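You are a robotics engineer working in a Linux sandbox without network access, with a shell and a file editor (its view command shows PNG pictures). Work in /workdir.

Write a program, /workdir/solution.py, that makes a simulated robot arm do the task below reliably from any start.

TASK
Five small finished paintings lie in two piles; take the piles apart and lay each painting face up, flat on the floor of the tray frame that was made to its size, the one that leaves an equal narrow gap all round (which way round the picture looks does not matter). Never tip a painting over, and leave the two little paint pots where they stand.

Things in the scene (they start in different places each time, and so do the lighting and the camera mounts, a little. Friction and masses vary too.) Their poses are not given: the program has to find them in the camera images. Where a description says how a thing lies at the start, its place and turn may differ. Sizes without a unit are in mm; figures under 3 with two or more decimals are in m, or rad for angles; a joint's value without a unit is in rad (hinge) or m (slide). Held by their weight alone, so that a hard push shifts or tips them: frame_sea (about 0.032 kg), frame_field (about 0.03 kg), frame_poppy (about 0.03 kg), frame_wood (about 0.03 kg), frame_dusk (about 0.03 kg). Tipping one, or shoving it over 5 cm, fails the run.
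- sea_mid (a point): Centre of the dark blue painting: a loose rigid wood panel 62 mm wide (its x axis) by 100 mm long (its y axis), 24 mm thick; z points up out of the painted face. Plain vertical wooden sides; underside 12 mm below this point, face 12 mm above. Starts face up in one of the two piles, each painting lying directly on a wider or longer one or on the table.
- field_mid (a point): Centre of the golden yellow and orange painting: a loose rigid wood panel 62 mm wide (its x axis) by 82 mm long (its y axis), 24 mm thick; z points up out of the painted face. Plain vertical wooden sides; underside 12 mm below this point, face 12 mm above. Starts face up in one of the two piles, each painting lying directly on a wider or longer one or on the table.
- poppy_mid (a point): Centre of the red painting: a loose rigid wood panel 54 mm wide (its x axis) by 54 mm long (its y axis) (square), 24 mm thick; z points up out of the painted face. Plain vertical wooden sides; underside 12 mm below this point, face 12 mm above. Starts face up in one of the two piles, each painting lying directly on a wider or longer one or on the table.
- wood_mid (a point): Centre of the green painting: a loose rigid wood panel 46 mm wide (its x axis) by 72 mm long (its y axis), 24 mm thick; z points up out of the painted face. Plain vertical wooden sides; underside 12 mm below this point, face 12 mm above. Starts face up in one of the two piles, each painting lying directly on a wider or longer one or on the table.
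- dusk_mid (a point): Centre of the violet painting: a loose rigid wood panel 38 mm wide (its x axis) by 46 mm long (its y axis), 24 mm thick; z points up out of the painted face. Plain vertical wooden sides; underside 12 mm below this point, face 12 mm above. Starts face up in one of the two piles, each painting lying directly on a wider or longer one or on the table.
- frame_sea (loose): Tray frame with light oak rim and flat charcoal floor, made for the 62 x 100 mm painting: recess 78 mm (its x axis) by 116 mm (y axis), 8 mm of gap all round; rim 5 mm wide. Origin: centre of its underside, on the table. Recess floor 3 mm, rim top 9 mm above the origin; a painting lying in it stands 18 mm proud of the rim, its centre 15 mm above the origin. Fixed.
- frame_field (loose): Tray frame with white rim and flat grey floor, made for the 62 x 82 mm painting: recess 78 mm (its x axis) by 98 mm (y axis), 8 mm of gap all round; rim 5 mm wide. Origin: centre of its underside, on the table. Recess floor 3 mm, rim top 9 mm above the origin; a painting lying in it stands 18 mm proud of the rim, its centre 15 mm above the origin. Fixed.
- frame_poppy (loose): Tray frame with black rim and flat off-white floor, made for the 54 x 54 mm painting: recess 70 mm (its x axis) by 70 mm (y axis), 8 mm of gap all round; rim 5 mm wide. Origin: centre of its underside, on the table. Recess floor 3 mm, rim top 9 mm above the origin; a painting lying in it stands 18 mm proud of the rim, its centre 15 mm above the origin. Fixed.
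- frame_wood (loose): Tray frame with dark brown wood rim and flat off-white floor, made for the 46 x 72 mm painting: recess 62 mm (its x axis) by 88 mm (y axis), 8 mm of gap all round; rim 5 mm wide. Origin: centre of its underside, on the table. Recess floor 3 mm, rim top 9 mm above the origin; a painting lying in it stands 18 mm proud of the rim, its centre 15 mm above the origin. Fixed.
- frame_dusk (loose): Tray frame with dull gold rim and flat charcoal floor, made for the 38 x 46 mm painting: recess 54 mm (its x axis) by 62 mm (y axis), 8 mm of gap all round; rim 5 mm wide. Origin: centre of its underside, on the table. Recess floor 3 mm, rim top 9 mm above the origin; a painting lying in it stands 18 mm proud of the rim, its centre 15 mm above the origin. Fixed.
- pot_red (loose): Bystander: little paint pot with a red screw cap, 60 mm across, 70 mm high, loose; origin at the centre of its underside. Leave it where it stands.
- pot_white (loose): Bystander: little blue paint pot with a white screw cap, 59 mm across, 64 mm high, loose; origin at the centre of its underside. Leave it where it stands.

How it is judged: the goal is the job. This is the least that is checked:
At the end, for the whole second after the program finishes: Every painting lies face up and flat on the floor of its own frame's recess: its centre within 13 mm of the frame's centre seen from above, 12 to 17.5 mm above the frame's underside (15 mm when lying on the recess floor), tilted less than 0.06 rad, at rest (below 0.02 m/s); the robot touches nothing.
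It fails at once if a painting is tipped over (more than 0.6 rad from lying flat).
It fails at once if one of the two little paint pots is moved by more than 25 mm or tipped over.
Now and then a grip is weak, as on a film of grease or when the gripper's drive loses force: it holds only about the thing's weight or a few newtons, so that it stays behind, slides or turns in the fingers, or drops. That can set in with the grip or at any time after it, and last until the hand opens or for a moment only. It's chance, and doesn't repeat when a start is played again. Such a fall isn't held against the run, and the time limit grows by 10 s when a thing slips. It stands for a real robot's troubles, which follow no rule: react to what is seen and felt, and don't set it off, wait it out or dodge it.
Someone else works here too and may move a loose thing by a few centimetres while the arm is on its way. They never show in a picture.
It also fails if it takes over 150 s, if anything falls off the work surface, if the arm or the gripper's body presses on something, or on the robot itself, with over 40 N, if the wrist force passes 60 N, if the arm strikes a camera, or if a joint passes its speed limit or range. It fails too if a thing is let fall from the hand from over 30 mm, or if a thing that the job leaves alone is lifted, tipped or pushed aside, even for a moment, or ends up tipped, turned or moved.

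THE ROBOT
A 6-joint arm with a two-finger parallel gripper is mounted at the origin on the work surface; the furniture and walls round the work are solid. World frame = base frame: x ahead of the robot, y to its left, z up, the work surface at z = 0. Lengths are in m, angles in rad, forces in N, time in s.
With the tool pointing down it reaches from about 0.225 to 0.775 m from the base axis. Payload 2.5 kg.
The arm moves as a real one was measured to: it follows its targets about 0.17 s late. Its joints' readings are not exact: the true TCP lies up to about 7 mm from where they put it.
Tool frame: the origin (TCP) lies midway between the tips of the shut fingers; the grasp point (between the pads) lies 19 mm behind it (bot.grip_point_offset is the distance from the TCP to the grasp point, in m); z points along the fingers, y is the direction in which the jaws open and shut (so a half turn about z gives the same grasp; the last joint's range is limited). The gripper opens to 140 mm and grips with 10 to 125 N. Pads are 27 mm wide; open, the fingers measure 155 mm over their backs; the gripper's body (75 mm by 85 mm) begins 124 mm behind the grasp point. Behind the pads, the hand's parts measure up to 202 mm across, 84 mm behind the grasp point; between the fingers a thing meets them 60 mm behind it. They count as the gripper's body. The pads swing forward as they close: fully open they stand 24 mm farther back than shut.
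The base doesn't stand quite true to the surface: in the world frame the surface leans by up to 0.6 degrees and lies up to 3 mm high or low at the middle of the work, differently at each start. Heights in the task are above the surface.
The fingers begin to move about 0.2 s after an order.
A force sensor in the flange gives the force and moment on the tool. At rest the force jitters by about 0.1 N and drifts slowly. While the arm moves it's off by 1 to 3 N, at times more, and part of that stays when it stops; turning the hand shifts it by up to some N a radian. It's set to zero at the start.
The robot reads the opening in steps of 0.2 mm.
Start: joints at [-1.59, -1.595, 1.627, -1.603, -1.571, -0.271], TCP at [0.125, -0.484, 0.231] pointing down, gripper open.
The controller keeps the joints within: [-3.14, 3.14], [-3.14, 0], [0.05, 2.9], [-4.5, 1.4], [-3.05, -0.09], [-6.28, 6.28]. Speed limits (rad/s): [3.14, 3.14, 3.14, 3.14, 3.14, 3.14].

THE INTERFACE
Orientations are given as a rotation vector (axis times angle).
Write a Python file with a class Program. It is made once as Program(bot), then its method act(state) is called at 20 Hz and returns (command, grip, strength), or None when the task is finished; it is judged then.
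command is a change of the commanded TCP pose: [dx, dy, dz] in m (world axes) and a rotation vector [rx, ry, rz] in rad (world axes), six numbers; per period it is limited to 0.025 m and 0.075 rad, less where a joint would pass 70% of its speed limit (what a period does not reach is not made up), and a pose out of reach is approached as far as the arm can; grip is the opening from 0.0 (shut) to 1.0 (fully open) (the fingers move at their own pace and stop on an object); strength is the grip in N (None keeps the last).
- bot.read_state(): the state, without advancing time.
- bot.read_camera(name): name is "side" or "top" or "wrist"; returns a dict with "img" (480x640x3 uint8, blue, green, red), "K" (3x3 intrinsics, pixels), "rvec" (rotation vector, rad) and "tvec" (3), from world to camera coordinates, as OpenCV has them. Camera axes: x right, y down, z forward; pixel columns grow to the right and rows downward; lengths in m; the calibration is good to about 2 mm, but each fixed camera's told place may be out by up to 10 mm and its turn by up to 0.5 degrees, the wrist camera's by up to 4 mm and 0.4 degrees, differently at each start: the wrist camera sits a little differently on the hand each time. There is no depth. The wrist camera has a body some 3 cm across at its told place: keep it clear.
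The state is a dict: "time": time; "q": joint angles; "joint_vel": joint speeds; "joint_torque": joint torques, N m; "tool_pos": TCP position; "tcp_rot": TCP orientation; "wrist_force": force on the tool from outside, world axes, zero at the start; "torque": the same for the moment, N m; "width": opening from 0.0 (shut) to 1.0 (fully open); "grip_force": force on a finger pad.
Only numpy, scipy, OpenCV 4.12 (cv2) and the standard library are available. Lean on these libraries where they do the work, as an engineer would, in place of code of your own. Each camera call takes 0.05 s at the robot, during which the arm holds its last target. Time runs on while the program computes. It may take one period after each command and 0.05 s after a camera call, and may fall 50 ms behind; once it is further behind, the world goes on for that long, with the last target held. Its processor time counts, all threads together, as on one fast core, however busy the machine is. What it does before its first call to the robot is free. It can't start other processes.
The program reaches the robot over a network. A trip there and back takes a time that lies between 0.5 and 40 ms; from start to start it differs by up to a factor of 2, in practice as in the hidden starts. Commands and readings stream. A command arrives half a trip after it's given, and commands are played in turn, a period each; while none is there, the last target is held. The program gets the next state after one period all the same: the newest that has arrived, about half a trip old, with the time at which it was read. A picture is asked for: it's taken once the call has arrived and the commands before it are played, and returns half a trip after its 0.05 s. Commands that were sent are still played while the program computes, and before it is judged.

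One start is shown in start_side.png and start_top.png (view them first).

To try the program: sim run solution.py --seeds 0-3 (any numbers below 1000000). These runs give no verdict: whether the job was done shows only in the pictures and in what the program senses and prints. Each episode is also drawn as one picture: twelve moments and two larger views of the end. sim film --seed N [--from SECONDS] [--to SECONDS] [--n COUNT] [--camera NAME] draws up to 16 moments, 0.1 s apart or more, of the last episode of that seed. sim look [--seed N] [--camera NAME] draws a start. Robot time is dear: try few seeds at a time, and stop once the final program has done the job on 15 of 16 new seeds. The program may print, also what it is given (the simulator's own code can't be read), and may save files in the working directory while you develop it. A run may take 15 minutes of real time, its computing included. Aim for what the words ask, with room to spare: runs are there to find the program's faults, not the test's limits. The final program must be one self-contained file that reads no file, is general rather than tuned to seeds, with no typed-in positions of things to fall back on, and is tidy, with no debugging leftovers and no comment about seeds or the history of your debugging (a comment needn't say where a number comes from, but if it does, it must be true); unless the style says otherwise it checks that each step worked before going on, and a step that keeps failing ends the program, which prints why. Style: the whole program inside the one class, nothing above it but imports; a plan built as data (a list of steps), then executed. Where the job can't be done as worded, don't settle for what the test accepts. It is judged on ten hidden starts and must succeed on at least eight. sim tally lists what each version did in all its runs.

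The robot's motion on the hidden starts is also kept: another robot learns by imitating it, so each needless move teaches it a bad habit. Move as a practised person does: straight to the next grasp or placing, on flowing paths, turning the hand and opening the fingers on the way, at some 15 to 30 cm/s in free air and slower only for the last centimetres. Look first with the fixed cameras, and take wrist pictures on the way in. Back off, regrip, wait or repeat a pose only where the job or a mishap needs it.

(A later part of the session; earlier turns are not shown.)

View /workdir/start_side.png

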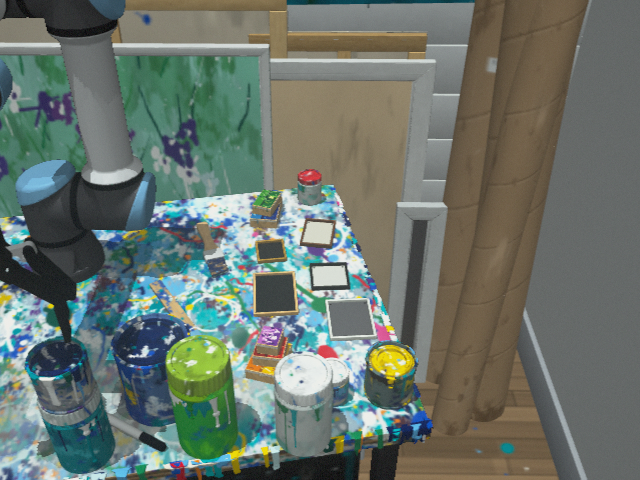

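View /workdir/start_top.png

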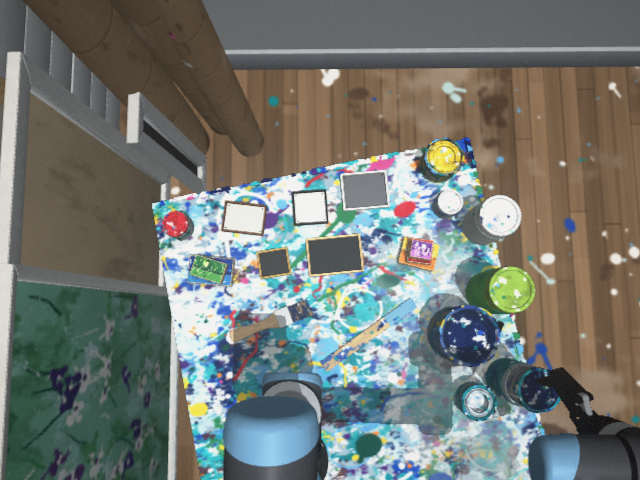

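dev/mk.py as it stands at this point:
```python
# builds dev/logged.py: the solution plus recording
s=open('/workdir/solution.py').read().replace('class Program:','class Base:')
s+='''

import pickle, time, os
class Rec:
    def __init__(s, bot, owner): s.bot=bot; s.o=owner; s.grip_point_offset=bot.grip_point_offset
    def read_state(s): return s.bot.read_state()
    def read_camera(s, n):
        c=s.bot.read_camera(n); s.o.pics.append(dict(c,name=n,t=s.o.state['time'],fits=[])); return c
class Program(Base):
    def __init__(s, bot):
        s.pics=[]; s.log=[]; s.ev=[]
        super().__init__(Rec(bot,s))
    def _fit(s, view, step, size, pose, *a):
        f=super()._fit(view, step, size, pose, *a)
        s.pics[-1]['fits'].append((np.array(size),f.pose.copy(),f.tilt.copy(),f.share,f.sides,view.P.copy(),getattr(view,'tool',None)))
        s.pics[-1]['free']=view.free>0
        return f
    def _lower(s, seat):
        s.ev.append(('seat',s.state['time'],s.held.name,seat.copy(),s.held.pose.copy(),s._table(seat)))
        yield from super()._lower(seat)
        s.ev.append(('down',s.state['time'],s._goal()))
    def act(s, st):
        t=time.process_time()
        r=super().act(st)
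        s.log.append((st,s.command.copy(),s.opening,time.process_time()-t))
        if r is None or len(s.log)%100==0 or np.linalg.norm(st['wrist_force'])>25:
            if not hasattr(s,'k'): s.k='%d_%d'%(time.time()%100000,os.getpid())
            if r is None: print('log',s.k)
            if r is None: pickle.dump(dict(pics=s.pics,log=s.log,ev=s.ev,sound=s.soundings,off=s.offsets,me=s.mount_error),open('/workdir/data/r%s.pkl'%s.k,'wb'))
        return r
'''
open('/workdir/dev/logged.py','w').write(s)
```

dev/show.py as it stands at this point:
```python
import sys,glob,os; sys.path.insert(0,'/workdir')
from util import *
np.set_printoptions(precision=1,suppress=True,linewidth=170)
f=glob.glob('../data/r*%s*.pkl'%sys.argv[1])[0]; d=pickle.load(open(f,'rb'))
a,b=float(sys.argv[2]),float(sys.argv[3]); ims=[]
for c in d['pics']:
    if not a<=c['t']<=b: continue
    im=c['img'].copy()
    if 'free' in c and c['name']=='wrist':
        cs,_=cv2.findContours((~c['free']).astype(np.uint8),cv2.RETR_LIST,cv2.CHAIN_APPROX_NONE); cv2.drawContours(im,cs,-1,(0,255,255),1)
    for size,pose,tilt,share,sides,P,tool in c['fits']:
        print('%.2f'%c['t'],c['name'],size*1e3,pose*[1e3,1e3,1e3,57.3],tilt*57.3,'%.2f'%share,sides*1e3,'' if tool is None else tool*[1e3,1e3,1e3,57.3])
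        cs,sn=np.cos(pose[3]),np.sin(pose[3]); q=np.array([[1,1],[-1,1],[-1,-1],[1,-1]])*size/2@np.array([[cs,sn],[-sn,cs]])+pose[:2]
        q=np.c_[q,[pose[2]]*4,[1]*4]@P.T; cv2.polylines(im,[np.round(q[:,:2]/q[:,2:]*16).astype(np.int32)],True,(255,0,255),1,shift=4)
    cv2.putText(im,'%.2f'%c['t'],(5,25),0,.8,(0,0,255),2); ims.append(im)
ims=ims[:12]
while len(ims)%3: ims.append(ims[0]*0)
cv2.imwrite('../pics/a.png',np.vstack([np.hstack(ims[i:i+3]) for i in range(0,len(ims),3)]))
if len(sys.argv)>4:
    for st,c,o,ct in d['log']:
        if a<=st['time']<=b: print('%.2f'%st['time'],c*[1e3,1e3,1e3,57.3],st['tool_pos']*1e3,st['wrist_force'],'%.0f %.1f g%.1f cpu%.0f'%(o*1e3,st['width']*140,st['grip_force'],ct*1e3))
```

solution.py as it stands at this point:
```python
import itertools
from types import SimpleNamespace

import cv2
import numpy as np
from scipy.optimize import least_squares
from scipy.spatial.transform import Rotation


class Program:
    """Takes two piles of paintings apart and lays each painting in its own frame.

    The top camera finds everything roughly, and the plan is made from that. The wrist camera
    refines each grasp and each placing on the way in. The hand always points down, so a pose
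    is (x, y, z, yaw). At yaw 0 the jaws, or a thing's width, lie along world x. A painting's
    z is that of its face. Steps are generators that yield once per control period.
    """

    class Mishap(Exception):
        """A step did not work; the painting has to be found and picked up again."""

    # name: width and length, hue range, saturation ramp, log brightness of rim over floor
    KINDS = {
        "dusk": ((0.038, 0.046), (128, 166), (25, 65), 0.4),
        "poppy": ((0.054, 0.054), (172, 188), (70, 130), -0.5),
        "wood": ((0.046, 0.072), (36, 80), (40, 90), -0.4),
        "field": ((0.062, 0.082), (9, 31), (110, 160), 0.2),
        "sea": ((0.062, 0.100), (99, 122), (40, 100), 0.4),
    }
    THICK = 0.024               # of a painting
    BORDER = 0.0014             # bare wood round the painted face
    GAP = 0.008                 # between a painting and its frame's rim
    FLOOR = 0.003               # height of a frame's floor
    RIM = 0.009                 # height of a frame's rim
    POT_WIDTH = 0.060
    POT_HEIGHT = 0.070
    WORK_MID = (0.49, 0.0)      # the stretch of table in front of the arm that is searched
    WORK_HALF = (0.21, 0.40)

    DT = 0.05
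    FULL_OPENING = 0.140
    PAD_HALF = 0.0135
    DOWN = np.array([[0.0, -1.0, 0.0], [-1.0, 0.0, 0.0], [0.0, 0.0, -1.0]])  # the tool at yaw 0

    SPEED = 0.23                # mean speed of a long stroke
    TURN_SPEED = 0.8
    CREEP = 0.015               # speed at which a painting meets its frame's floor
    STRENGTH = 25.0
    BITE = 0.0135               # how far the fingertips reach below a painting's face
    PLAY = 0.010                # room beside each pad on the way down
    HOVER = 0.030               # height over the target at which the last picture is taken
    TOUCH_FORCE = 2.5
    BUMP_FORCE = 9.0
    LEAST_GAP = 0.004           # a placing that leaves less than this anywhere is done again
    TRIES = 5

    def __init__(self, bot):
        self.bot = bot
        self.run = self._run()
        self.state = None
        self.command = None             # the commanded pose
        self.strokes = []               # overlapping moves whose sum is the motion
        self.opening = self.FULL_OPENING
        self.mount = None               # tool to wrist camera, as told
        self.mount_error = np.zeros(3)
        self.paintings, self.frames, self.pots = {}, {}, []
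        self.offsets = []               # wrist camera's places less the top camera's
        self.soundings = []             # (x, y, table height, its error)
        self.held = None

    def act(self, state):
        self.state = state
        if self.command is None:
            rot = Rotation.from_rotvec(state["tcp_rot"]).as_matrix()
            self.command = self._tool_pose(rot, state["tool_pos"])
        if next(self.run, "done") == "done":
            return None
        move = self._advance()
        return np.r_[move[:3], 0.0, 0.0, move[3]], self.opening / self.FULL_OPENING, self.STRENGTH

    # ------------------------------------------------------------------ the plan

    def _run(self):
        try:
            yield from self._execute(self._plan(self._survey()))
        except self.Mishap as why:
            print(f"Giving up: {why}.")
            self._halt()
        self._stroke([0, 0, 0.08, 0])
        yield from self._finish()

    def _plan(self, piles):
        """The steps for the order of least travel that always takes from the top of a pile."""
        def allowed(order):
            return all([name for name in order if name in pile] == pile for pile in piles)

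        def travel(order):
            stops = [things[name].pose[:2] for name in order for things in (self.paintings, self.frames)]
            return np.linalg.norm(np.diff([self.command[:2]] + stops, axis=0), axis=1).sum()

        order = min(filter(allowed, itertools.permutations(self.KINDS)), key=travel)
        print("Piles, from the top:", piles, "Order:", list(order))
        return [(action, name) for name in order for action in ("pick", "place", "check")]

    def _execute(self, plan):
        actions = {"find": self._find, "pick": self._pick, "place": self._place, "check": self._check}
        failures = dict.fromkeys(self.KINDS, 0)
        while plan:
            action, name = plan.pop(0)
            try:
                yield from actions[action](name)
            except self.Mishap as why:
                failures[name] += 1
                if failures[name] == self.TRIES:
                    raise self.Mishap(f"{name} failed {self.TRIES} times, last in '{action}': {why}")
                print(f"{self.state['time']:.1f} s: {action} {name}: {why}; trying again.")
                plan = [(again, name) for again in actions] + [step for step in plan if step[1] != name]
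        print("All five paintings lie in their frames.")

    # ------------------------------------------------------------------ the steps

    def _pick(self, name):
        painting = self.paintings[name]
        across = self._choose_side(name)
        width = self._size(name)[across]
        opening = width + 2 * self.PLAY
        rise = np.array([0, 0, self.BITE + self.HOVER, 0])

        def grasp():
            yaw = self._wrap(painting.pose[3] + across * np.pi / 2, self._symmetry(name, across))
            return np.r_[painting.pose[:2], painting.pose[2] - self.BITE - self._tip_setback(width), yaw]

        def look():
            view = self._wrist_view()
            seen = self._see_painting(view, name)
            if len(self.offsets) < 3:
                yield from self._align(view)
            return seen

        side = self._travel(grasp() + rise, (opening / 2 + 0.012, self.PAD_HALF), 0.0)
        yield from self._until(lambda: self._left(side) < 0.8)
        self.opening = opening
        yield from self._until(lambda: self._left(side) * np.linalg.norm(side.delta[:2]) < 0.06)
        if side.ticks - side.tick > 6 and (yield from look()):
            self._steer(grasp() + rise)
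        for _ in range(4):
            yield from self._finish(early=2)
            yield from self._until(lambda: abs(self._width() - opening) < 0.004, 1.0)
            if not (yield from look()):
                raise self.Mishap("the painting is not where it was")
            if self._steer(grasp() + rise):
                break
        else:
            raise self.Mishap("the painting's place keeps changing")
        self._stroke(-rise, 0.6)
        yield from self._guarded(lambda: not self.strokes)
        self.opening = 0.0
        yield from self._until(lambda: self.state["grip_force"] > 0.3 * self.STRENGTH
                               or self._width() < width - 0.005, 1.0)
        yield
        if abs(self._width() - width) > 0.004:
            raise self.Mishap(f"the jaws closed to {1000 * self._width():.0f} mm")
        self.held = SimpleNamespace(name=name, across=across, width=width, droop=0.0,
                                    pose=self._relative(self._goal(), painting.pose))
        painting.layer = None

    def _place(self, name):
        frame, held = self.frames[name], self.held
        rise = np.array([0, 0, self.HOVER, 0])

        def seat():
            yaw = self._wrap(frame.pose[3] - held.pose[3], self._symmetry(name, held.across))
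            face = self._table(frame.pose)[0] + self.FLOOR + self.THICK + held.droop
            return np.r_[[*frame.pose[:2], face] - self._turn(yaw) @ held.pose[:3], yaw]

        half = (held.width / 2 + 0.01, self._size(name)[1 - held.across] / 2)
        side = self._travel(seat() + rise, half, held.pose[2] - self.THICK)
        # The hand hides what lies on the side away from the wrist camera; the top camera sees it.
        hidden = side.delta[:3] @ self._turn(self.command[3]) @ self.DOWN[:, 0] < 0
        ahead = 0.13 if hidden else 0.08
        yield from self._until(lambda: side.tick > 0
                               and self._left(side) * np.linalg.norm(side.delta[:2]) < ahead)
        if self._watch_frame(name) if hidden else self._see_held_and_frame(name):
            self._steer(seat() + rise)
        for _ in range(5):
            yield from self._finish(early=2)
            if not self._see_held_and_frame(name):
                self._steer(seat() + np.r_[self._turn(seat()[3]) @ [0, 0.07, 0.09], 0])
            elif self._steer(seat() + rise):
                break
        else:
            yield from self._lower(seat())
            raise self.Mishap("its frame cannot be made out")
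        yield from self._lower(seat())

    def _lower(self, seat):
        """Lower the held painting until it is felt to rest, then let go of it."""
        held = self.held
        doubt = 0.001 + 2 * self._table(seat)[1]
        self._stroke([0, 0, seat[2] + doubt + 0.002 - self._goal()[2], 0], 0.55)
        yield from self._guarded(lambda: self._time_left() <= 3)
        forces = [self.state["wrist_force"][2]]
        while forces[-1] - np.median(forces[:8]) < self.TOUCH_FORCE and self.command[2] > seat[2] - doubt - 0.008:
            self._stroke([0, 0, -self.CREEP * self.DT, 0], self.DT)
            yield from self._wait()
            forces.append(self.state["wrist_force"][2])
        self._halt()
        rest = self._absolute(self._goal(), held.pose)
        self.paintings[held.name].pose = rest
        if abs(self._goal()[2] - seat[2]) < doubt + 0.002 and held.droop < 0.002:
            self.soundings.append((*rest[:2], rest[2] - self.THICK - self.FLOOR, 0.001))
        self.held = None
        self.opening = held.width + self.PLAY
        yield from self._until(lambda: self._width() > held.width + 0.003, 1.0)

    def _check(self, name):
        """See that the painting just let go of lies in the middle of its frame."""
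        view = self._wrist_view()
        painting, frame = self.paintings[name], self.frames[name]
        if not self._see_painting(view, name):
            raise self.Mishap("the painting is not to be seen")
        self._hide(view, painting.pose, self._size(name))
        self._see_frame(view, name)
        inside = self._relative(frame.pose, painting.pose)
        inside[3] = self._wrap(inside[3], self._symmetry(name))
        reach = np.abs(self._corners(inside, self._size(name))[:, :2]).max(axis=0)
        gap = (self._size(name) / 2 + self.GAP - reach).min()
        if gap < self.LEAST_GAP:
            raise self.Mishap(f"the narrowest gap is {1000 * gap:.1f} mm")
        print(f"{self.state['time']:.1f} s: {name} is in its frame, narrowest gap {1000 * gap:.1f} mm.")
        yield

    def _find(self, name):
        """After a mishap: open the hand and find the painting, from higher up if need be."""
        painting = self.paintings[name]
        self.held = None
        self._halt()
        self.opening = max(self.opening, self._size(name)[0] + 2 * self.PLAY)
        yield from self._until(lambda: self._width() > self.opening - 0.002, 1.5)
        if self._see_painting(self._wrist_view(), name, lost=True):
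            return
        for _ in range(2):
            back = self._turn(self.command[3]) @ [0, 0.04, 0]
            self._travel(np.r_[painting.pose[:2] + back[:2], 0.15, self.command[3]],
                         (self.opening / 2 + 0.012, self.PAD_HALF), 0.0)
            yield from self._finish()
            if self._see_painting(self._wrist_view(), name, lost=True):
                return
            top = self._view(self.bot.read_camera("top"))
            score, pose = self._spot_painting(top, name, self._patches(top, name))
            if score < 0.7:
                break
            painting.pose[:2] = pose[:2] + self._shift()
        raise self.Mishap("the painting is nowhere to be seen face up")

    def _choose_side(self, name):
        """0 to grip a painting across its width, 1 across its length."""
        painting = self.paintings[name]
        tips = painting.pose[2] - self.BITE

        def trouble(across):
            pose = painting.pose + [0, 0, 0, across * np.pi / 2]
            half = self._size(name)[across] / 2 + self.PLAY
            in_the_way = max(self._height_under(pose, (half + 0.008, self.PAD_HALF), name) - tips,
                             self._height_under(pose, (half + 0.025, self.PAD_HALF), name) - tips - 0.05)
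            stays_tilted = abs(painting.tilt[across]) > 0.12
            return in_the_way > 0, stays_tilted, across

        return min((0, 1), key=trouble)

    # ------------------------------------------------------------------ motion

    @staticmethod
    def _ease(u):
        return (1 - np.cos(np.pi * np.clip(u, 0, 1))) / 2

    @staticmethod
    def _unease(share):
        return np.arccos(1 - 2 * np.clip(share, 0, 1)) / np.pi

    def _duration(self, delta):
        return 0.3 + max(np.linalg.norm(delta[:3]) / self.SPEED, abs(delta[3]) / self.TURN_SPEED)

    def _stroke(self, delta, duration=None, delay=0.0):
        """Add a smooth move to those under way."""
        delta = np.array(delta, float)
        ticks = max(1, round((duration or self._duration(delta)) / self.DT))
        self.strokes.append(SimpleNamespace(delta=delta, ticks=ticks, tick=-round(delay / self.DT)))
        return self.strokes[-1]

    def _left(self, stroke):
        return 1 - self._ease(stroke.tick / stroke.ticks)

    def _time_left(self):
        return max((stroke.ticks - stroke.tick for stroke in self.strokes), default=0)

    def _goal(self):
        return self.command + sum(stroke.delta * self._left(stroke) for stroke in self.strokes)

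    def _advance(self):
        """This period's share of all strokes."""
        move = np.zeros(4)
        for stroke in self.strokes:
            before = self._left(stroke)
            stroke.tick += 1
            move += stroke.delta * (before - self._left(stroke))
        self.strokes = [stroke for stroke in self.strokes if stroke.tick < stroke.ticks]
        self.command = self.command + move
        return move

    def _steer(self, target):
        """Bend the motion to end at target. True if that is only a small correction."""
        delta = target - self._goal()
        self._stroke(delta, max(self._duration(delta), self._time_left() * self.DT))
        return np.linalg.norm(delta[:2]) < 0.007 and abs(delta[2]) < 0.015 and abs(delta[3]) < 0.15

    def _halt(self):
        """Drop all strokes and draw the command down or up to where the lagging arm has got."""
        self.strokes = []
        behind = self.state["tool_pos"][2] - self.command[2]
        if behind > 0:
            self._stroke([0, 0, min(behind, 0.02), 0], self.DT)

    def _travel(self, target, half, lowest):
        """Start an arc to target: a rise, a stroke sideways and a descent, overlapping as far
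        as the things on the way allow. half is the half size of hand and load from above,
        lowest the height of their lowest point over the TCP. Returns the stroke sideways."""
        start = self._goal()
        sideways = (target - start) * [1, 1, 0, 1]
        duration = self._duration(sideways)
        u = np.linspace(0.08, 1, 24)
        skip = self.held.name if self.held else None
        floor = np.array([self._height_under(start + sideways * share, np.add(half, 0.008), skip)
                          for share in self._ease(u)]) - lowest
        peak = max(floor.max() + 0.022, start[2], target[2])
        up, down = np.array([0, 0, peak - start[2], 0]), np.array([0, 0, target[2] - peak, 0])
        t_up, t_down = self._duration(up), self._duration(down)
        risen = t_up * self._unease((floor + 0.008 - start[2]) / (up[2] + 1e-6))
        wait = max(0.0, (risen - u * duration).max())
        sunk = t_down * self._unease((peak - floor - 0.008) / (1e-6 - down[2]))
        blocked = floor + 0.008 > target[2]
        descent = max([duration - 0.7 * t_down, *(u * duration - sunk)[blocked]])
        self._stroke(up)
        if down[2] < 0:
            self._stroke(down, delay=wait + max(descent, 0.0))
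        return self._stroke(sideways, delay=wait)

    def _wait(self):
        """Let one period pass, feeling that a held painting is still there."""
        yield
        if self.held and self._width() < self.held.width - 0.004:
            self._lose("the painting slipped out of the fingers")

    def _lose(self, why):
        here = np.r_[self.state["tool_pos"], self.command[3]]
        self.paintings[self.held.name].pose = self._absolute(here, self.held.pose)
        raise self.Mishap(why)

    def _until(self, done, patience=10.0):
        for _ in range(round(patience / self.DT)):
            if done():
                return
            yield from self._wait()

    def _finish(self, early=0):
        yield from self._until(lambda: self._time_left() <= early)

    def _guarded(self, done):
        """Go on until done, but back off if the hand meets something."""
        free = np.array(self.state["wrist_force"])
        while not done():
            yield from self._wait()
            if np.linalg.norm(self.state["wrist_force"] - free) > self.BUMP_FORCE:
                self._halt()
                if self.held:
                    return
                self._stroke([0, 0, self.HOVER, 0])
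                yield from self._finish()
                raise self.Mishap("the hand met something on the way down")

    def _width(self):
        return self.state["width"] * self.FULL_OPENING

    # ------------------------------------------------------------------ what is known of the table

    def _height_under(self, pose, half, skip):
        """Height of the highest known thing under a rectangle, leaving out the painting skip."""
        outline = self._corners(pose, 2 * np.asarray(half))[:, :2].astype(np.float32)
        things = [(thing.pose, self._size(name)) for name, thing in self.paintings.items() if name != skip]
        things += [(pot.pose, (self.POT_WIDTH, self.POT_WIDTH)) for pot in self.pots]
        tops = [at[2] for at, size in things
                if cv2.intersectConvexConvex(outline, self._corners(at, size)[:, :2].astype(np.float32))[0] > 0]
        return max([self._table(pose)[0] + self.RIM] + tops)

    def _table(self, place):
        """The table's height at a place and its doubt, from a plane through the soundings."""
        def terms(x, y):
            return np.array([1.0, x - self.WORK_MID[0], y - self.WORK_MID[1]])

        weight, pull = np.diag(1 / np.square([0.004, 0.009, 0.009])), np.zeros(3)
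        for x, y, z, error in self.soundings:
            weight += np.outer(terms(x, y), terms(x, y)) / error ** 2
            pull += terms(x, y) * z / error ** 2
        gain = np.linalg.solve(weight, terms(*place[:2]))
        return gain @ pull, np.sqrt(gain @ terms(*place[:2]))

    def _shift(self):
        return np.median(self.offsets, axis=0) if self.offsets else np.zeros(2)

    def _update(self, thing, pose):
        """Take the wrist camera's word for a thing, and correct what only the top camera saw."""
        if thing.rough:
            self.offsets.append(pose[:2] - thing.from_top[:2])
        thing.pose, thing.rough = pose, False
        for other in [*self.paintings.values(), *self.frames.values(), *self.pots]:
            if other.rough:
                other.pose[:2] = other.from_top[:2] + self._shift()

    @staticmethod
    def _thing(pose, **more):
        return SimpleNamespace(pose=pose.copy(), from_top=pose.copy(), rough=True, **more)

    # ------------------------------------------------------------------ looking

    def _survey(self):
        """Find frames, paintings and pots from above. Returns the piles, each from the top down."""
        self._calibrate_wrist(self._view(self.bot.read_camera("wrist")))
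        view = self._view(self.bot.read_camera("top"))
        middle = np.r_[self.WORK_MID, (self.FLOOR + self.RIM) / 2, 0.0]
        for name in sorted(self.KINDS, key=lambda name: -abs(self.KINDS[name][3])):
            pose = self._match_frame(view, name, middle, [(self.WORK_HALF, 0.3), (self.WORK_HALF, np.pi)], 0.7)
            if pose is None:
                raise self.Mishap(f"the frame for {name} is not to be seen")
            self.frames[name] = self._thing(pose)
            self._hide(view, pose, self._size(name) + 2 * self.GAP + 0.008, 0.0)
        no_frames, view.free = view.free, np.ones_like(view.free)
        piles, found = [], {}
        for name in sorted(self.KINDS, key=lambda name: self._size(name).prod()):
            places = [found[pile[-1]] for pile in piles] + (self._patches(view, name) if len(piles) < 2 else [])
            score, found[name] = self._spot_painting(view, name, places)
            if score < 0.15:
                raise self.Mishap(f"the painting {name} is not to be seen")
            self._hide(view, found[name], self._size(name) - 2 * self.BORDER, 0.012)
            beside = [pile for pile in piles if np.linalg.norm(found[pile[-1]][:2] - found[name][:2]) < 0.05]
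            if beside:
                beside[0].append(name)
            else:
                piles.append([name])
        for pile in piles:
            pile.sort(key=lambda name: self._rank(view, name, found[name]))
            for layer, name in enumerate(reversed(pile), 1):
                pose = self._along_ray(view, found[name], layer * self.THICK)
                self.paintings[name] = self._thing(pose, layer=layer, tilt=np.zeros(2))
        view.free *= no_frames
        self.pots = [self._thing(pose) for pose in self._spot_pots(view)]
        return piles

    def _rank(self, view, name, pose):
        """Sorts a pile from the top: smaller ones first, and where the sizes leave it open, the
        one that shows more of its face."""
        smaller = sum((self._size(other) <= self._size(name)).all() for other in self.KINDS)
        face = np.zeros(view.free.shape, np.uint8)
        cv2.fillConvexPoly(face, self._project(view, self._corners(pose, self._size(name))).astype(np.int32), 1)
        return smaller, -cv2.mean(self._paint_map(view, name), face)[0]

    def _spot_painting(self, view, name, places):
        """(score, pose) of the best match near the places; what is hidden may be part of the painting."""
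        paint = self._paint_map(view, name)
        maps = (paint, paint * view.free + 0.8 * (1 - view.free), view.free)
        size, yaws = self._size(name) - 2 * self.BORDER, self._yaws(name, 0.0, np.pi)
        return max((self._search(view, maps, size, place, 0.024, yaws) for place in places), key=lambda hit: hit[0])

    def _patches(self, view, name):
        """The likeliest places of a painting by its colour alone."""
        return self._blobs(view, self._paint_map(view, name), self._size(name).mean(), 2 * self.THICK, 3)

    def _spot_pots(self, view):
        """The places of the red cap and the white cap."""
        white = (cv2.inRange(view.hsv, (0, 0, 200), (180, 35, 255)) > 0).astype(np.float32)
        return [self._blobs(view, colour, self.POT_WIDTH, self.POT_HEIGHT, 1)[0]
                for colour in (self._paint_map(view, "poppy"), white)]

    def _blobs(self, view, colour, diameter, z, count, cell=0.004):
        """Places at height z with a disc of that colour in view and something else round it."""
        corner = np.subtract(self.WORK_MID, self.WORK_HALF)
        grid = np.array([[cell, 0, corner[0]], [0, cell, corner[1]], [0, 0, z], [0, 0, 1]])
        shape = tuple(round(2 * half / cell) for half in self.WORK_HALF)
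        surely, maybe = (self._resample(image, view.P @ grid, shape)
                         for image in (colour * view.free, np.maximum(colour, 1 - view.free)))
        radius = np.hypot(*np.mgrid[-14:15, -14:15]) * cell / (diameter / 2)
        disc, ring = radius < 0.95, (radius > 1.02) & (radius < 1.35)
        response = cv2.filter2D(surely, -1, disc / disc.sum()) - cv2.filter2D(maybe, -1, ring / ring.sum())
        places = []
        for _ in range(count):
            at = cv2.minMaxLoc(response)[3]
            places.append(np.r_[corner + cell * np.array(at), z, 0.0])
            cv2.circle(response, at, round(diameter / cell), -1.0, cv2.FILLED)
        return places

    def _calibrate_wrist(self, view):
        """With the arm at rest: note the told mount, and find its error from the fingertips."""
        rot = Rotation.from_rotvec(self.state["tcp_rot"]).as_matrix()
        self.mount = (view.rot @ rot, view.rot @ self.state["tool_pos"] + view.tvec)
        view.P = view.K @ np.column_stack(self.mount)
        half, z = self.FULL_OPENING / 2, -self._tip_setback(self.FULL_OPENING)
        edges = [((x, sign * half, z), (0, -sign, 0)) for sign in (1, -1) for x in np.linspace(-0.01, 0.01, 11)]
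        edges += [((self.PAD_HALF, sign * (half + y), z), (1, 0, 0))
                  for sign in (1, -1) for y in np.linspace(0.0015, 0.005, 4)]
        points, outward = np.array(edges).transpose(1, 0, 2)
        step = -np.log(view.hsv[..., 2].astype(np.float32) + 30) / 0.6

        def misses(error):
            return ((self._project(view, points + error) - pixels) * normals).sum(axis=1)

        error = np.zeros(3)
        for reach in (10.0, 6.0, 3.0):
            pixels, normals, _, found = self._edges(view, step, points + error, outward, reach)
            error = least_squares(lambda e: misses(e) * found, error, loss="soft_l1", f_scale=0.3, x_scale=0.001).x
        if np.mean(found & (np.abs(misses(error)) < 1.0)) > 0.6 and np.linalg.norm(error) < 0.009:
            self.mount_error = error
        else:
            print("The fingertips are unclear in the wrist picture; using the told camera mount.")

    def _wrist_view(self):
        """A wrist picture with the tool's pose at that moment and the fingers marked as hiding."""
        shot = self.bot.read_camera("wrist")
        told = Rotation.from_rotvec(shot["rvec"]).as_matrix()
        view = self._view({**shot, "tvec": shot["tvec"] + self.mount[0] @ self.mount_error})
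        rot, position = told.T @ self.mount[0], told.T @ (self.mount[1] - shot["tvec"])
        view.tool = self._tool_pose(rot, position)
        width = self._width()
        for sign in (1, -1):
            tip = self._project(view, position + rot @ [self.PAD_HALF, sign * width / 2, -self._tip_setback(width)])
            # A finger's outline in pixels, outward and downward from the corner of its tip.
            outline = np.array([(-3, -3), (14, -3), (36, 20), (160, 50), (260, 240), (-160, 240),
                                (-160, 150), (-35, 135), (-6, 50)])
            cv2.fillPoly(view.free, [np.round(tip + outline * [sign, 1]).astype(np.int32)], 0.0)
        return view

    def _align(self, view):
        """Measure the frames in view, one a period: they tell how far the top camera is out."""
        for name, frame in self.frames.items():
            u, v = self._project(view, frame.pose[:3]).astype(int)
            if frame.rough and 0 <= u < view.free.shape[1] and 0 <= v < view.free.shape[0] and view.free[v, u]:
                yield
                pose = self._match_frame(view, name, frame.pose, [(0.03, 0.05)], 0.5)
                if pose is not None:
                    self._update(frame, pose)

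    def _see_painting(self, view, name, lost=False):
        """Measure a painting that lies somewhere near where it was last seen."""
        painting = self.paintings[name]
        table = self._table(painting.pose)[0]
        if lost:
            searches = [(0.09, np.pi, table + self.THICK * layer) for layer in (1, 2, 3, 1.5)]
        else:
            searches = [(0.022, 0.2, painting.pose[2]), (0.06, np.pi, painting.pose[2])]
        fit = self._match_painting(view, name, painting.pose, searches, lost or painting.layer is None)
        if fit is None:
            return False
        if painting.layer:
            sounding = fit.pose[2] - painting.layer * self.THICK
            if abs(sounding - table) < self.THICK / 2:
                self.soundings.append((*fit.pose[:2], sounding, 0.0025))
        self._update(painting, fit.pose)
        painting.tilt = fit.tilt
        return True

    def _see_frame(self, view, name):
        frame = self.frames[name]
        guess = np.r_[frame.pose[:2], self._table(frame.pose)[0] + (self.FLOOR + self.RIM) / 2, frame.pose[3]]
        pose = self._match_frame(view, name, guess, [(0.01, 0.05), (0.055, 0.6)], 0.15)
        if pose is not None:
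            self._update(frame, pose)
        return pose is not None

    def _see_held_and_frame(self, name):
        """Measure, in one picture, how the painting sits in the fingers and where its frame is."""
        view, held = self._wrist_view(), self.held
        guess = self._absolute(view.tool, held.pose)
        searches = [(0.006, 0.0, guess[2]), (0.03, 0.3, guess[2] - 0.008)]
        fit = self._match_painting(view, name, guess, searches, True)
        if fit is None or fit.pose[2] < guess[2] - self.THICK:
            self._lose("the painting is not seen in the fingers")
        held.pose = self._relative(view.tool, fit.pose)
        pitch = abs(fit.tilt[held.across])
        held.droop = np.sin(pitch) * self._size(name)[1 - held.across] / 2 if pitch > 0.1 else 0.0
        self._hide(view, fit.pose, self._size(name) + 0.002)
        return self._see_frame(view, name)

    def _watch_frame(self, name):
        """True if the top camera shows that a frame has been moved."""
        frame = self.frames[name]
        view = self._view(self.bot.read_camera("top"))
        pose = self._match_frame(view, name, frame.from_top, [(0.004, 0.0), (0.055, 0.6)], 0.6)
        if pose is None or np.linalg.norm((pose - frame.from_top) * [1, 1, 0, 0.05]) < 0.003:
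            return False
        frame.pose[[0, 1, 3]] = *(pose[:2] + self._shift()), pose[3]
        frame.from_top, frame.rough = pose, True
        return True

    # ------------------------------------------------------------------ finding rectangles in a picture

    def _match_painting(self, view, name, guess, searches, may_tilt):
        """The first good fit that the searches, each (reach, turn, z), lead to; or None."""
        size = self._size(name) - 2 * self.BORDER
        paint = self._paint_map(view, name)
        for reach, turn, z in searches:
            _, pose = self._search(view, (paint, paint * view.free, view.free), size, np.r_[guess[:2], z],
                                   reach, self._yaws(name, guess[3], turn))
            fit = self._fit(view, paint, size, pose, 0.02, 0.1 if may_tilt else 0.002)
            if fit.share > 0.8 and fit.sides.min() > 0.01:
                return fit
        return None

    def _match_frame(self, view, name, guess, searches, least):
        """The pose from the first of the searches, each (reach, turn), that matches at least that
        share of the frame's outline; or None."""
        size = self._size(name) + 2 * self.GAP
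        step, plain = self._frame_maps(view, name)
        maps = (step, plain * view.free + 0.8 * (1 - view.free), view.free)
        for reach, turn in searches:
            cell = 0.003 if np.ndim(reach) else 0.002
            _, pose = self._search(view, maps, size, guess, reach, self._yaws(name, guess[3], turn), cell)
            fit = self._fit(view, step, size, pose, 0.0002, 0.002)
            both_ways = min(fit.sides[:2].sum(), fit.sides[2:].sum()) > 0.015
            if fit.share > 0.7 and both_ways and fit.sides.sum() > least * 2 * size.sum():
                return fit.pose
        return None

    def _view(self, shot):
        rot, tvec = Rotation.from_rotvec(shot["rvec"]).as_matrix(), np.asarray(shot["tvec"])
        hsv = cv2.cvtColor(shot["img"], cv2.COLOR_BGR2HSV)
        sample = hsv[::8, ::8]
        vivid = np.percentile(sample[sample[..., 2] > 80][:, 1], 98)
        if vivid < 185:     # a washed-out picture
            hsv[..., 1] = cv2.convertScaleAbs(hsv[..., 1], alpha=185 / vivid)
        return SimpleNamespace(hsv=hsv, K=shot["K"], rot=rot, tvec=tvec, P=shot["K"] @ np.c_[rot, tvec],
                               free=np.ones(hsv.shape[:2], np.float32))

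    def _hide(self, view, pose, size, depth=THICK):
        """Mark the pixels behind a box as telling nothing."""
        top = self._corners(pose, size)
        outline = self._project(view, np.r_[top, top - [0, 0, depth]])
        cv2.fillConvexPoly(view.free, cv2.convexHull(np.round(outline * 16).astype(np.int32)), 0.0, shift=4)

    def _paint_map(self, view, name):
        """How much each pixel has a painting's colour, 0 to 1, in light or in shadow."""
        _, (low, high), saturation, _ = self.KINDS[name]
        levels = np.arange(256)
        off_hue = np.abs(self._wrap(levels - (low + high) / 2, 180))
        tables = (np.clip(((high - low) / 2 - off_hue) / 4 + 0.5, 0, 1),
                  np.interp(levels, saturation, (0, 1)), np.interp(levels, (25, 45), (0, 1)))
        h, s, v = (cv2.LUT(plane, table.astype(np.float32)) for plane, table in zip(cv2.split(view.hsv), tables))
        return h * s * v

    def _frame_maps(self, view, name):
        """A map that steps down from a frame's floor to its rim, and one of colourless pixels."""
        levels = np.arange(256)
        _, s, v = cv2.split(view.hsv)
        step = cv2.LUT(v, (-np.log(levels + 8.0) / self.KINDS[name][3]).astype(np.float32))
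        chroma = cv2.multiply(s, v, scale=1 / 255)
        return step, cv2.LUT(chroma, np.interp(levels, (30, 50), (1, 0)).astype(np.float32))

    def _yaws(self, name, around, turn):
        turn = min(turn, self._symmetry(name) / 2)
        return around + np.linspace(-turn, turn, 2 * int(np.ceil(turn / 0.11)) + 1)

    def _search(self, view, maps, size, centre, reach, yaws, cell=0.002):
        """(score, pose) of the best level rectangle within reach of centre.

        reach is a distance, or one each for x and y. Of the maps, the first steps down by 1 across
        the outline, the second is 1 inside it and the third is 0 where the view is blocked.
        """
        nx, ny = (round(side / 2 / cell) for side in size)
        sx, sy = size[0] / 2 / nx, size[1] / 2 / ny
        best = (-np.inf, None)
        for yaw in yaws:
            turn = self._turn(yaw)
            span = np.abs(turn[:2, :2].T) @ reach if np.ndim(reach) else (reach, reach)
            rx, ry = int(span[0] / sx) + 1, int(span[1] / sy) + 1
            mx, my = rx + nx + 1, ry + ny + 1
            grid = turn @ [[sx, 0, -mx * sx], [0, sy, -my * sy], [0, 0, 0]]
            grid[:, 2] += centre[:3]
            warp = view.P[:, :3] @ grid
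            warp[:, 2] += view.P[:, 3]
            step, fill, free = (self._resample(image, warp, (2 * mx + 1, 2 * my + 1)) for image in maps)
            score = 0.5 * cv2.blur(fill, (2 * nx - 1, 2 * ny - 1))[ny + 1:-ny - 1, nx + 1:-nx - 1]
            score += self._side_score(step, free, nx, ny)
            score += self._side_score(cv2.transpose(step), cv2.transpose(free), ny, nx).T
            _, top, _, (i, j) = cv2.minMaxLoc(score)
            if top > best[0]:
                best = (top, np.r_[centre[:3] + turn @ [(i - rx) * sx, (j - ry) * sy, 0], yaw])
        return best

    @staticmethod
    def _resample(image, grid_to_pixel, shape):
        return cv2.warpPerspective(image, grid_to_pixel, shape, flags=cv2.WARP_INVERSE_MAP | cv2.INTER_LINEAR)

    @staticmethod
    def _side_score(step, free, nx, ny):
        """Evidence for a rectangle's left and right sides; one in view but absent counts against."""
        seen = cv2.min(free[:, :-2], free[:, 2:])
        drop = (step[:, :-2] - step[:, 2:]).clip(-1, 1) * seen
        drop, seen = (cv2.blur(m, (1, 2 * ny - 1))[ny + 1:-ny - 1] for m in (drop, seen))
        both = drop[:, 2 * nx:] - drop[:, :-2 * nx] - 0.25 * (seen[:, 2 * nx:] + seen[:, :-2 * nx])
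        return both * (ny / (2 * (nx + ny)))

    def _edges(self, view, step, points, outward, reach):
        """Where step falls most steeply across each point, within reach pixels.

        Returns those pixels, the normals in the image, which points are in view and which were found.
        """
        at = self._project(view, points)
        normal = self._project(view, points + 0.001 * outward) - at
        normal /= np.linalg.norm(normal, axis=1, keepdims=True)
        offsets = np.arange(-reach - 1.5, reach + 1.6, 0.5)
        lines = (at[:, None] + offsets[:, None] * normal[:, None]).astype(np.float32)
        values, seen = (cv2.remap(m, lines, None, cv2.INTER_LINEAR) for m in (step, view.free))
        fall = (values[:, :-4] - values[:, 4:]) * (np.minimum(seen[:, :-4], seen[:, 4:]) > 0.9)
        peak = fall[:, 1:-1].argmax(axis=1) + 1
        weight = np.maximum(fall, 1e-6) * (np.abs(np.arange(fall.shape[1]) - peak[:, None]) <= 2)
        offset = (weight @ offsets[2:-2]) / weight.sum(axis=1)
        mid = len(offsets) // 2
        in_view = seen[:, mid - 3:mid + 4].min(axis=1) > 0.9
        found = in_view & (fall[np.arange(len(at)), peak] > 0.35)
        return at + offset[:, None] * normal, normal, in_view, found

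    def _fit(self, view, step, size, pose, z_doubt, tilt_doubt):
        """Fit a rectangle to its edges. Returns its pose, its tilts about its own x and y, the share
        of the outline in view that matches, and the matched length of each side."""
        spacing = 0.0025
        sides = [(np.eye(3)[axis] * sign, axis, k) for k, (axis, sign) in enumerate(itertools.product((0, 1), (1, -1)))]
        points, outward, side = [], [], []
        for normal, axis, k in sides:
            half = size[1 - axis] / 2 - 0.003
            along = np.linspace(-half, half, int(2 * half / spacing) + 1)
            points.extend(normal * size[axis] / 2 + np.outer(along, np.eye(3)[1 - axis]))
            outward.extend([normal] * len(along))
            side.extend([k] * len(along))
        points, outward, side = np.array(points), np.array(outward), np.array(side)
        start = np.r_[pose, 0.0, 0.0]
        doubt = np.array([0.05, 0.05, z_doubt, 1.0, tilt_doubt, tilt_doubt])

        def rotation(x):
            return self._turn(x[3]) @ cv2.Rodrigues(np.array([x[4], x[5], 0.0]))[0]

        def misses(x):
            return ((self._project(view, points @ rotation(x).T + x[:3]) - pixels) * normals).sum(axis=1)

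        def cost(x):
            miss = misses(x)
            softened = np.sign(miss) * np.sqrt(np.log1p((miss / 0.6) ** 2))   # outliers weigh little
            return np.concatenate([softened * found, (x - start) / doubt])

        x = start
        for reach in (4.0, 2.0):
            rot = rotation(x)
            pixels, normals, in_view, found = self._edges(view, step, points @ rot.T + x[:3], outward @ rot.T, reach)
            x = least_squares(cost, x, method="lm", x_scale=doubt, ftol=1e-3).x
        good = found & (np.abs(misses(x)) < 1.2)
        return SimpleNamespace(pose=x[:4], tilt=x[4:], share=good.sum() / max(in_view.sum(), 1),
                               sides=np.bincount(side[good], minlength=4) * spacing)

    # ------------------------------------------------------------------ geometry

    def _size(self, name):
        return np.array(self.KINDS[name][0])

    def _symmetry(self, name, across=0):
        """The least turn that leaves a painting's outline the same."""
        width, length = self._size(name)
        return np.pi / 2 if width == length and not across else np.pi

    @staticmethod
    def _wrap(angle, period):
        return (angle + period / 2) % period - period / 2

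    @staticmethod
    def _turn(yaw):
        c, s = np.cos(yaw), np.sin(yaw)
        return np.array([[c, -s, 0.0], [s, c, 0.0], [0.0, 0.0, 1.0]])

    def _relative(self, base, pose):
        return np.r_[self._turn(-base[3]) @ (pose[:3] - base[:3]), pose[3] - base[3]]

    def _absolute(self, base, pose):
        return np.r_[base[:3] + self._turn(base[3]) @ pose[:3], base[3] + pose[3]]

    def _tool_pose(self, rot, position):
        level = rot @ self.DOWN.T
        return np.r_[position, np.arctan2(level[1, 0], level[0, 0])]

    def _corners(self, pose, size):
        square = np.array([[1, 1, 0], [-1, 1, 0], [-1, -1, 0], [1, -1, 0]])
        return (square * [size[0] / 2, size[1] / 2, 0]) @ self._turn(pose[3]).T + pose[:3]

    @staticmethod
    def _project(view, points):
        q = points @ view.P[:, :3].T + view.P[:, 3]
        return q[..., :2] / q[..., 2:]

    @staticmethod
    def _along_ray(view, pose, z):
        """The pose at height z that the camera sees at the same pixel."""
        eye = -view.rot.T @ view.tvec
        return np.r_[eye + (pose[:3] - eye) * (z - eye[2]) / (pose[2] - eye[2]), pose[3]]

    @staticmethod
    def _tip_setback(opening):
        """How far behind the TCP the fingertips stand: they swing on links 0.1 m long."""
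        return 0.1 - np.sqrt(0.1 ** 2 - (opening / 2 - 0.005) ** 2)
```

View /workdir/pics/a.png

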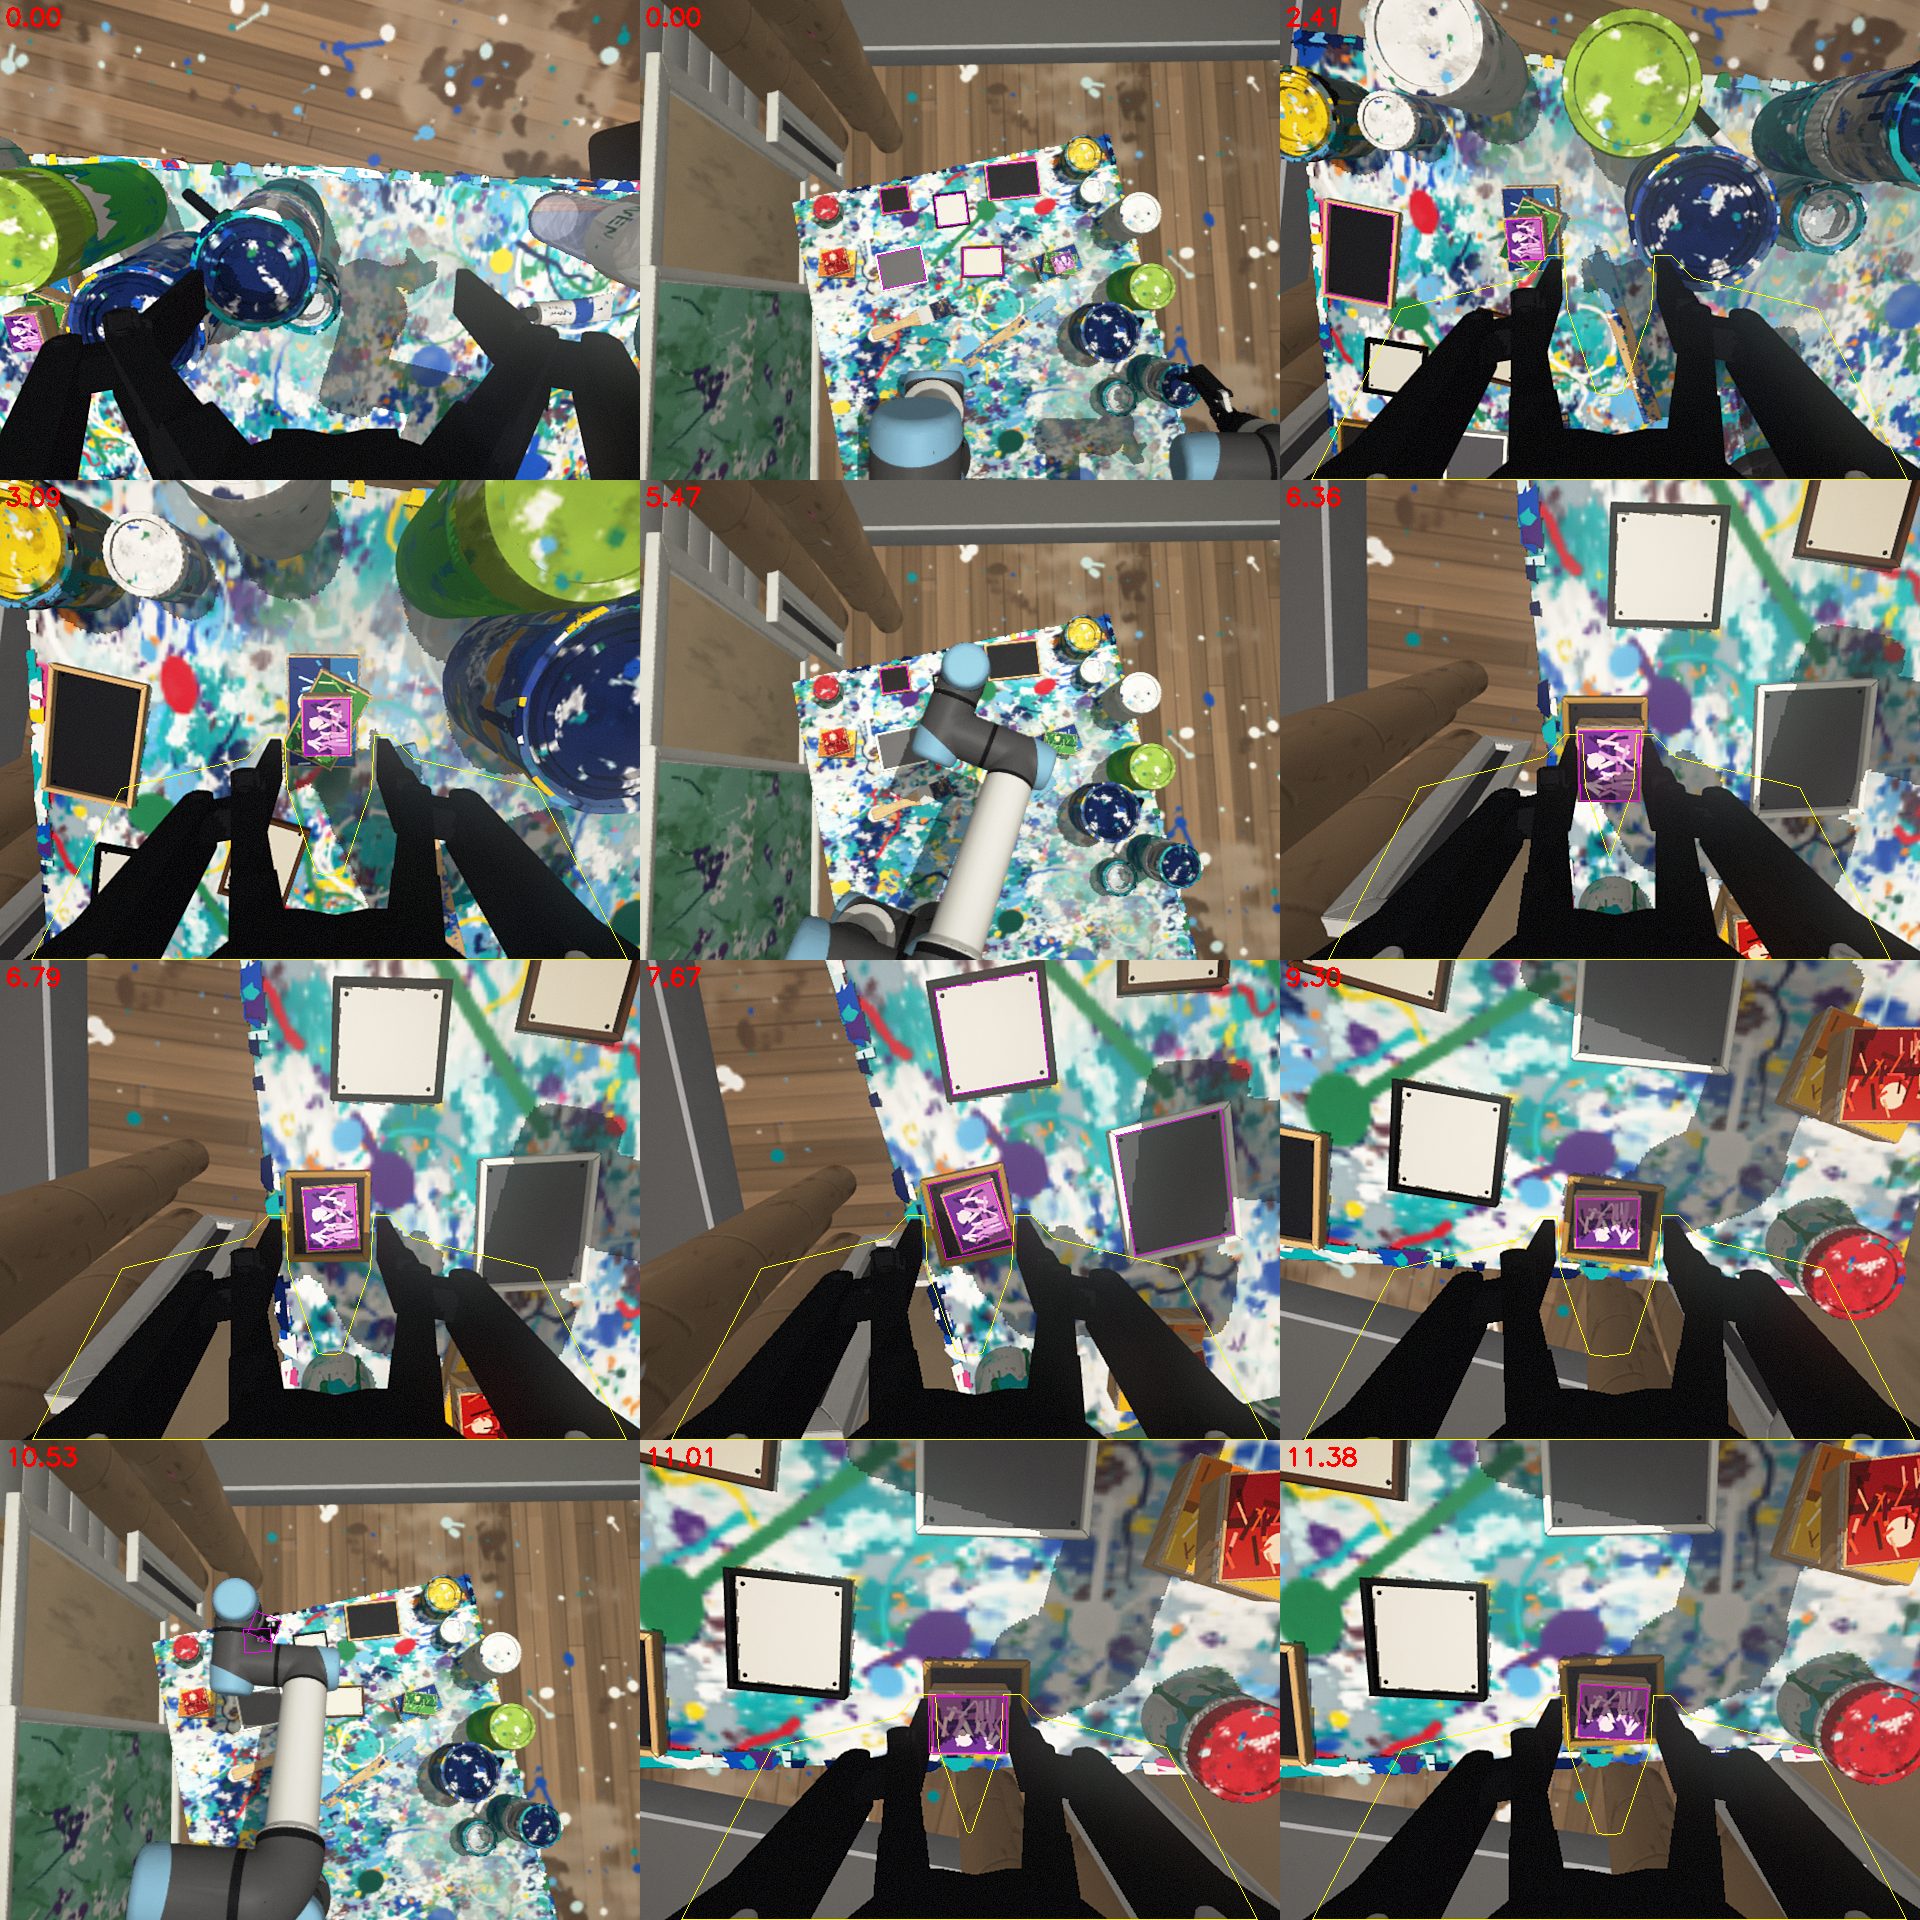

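```bash
cd /workdir; python3 - <<'E'
s=open('solution.py').read()
s=s.replace('''[(-3, -3), (14, -3), (36, 20), (160, 50), (260, 240), (-160, 240),
                                (-160, 150), (-35, 135), (-6, 50)]''','''[(-2, -3), (14, -3), (36, 20), (160, 50), (260, 240), (-160, 240),
                                (-160, 155), (-20, 155), (0, 90), (-2, 45)]''')
s=s.replace('''        fit = self._match_painting(view, name, guess, searches, True)
        if fit is None or fit.pose[2] < guess[2] - self.THICK:
            self._lose("the painting is not seen in the fingers")
        held.pose = self._relative(view.tool, fit.pose)
        pitch = abs(fit.tilt[held.across])
        held.droop = np.sin(pitch) * self._size(name)[1 - held.across] / 2 if pitch > 0.1 else 0.0
        self._hide(view, fit.pose, self._size(name) + 0.002)
''','''        fingers, view.free = view.free, np.ones_like(view.free)     # they hide nothing of what they hold
        fit = self._match_painting(view, name, guess, searches, True)
        view.free = fingers
        if fit is not None:
            held.pose = self._relative(view.tool, fit.pose)
            pitch = abs(fit.tilt[held.across])
            held.droop = np.sin(pitch) * self._size(name)[1 - held.across] / 2 if pitch > 0.1 else 0.0
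        self._hide(view, self._absolute(view.tool, held.pose), self._size(name) + 0.002)
''')
open('solution.py','w').write(s)
s=open('dev/mk.py').read()
s=s.replace("        if r is None or len","        s.flush()\n        return r\n        if r is None or len")
s=s.replace("    def act(s, st):","""    def flush(s):
        if not hasattr(s,'f'):
            k='%d_%d'%(time.time()%100000,os.getpid()); print('log',k); s.f=open('/workdir/data/r%s.pkl'%k,'wb'); s.n=[0,0]
        pickle.dump((s.pics[s.n[0]:-1] ,s.log[-1],s.ev[s.n[1]:],s.soundings,s.offsets),s.f)
        s.n=[max(len(s.pics)-1,0),len(s.ev)]
        if len(s.pics)!=getattr(s,'np_',0): pickle.dump(('last',s.pics[-1]),s.f); s.np_=len(s.pics)
        s.f.flush()
    def act(s, st):""")
open('dev/mk.py','w').write(s)
open('dev/util.py','a').write('''
def run(f):
    d=dict(pics=[],log=[],ev=[]); last=None
    with open(f,'rb') as h:
        while True:
            try: r=pickle.load(h)
            except Exception: break
            if isinstance(r[0],str): last=r[1]; continue
            d['pics']+=r[0]; d['log'].append(r[1]); d['ev']+=r[2]; d['sound']=r[3]; d['off']=r[4]
    d['pics'].append(last); return d
''')
s=open('dev/show.py').read().replace("pickle.load(open(f,'rb'))","run(f)"); open('dev/show.py','w').write(s)
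E
mv data/r22649* data/old22649.pkl; python3 dev/mk.py; sim run dev/logged.py --seeds 0
```

```text
seed 0: stopped at 13.07 s: the force at the wrist passed 60 N (13.07 s, 1.16 s of it while the program computed)
  peaks (forces smoothed over 0.04 s; joint_speed as a share of its limit): {'wrist_N': 66.04, 'joint_speed': 0.35}
  printed:
    Piles, from the top: [['dusk', 'poppy', 'field'], ['wood', 'sea']] Order: ['wood', 'dusk', 'poppy', 'sea', 'field']
    log 22744_1541
    8.5 s: wood is in its frame, narrowest gap 7.2 mm.
    10.2 s: pick dusk: the painting is not where it was; trying again.
    12.9 s: pick dusk: the painting is not where it was; trying again.
seed 0 drawn, picture: /workdir/pics/film_18_0.png
1 run
```

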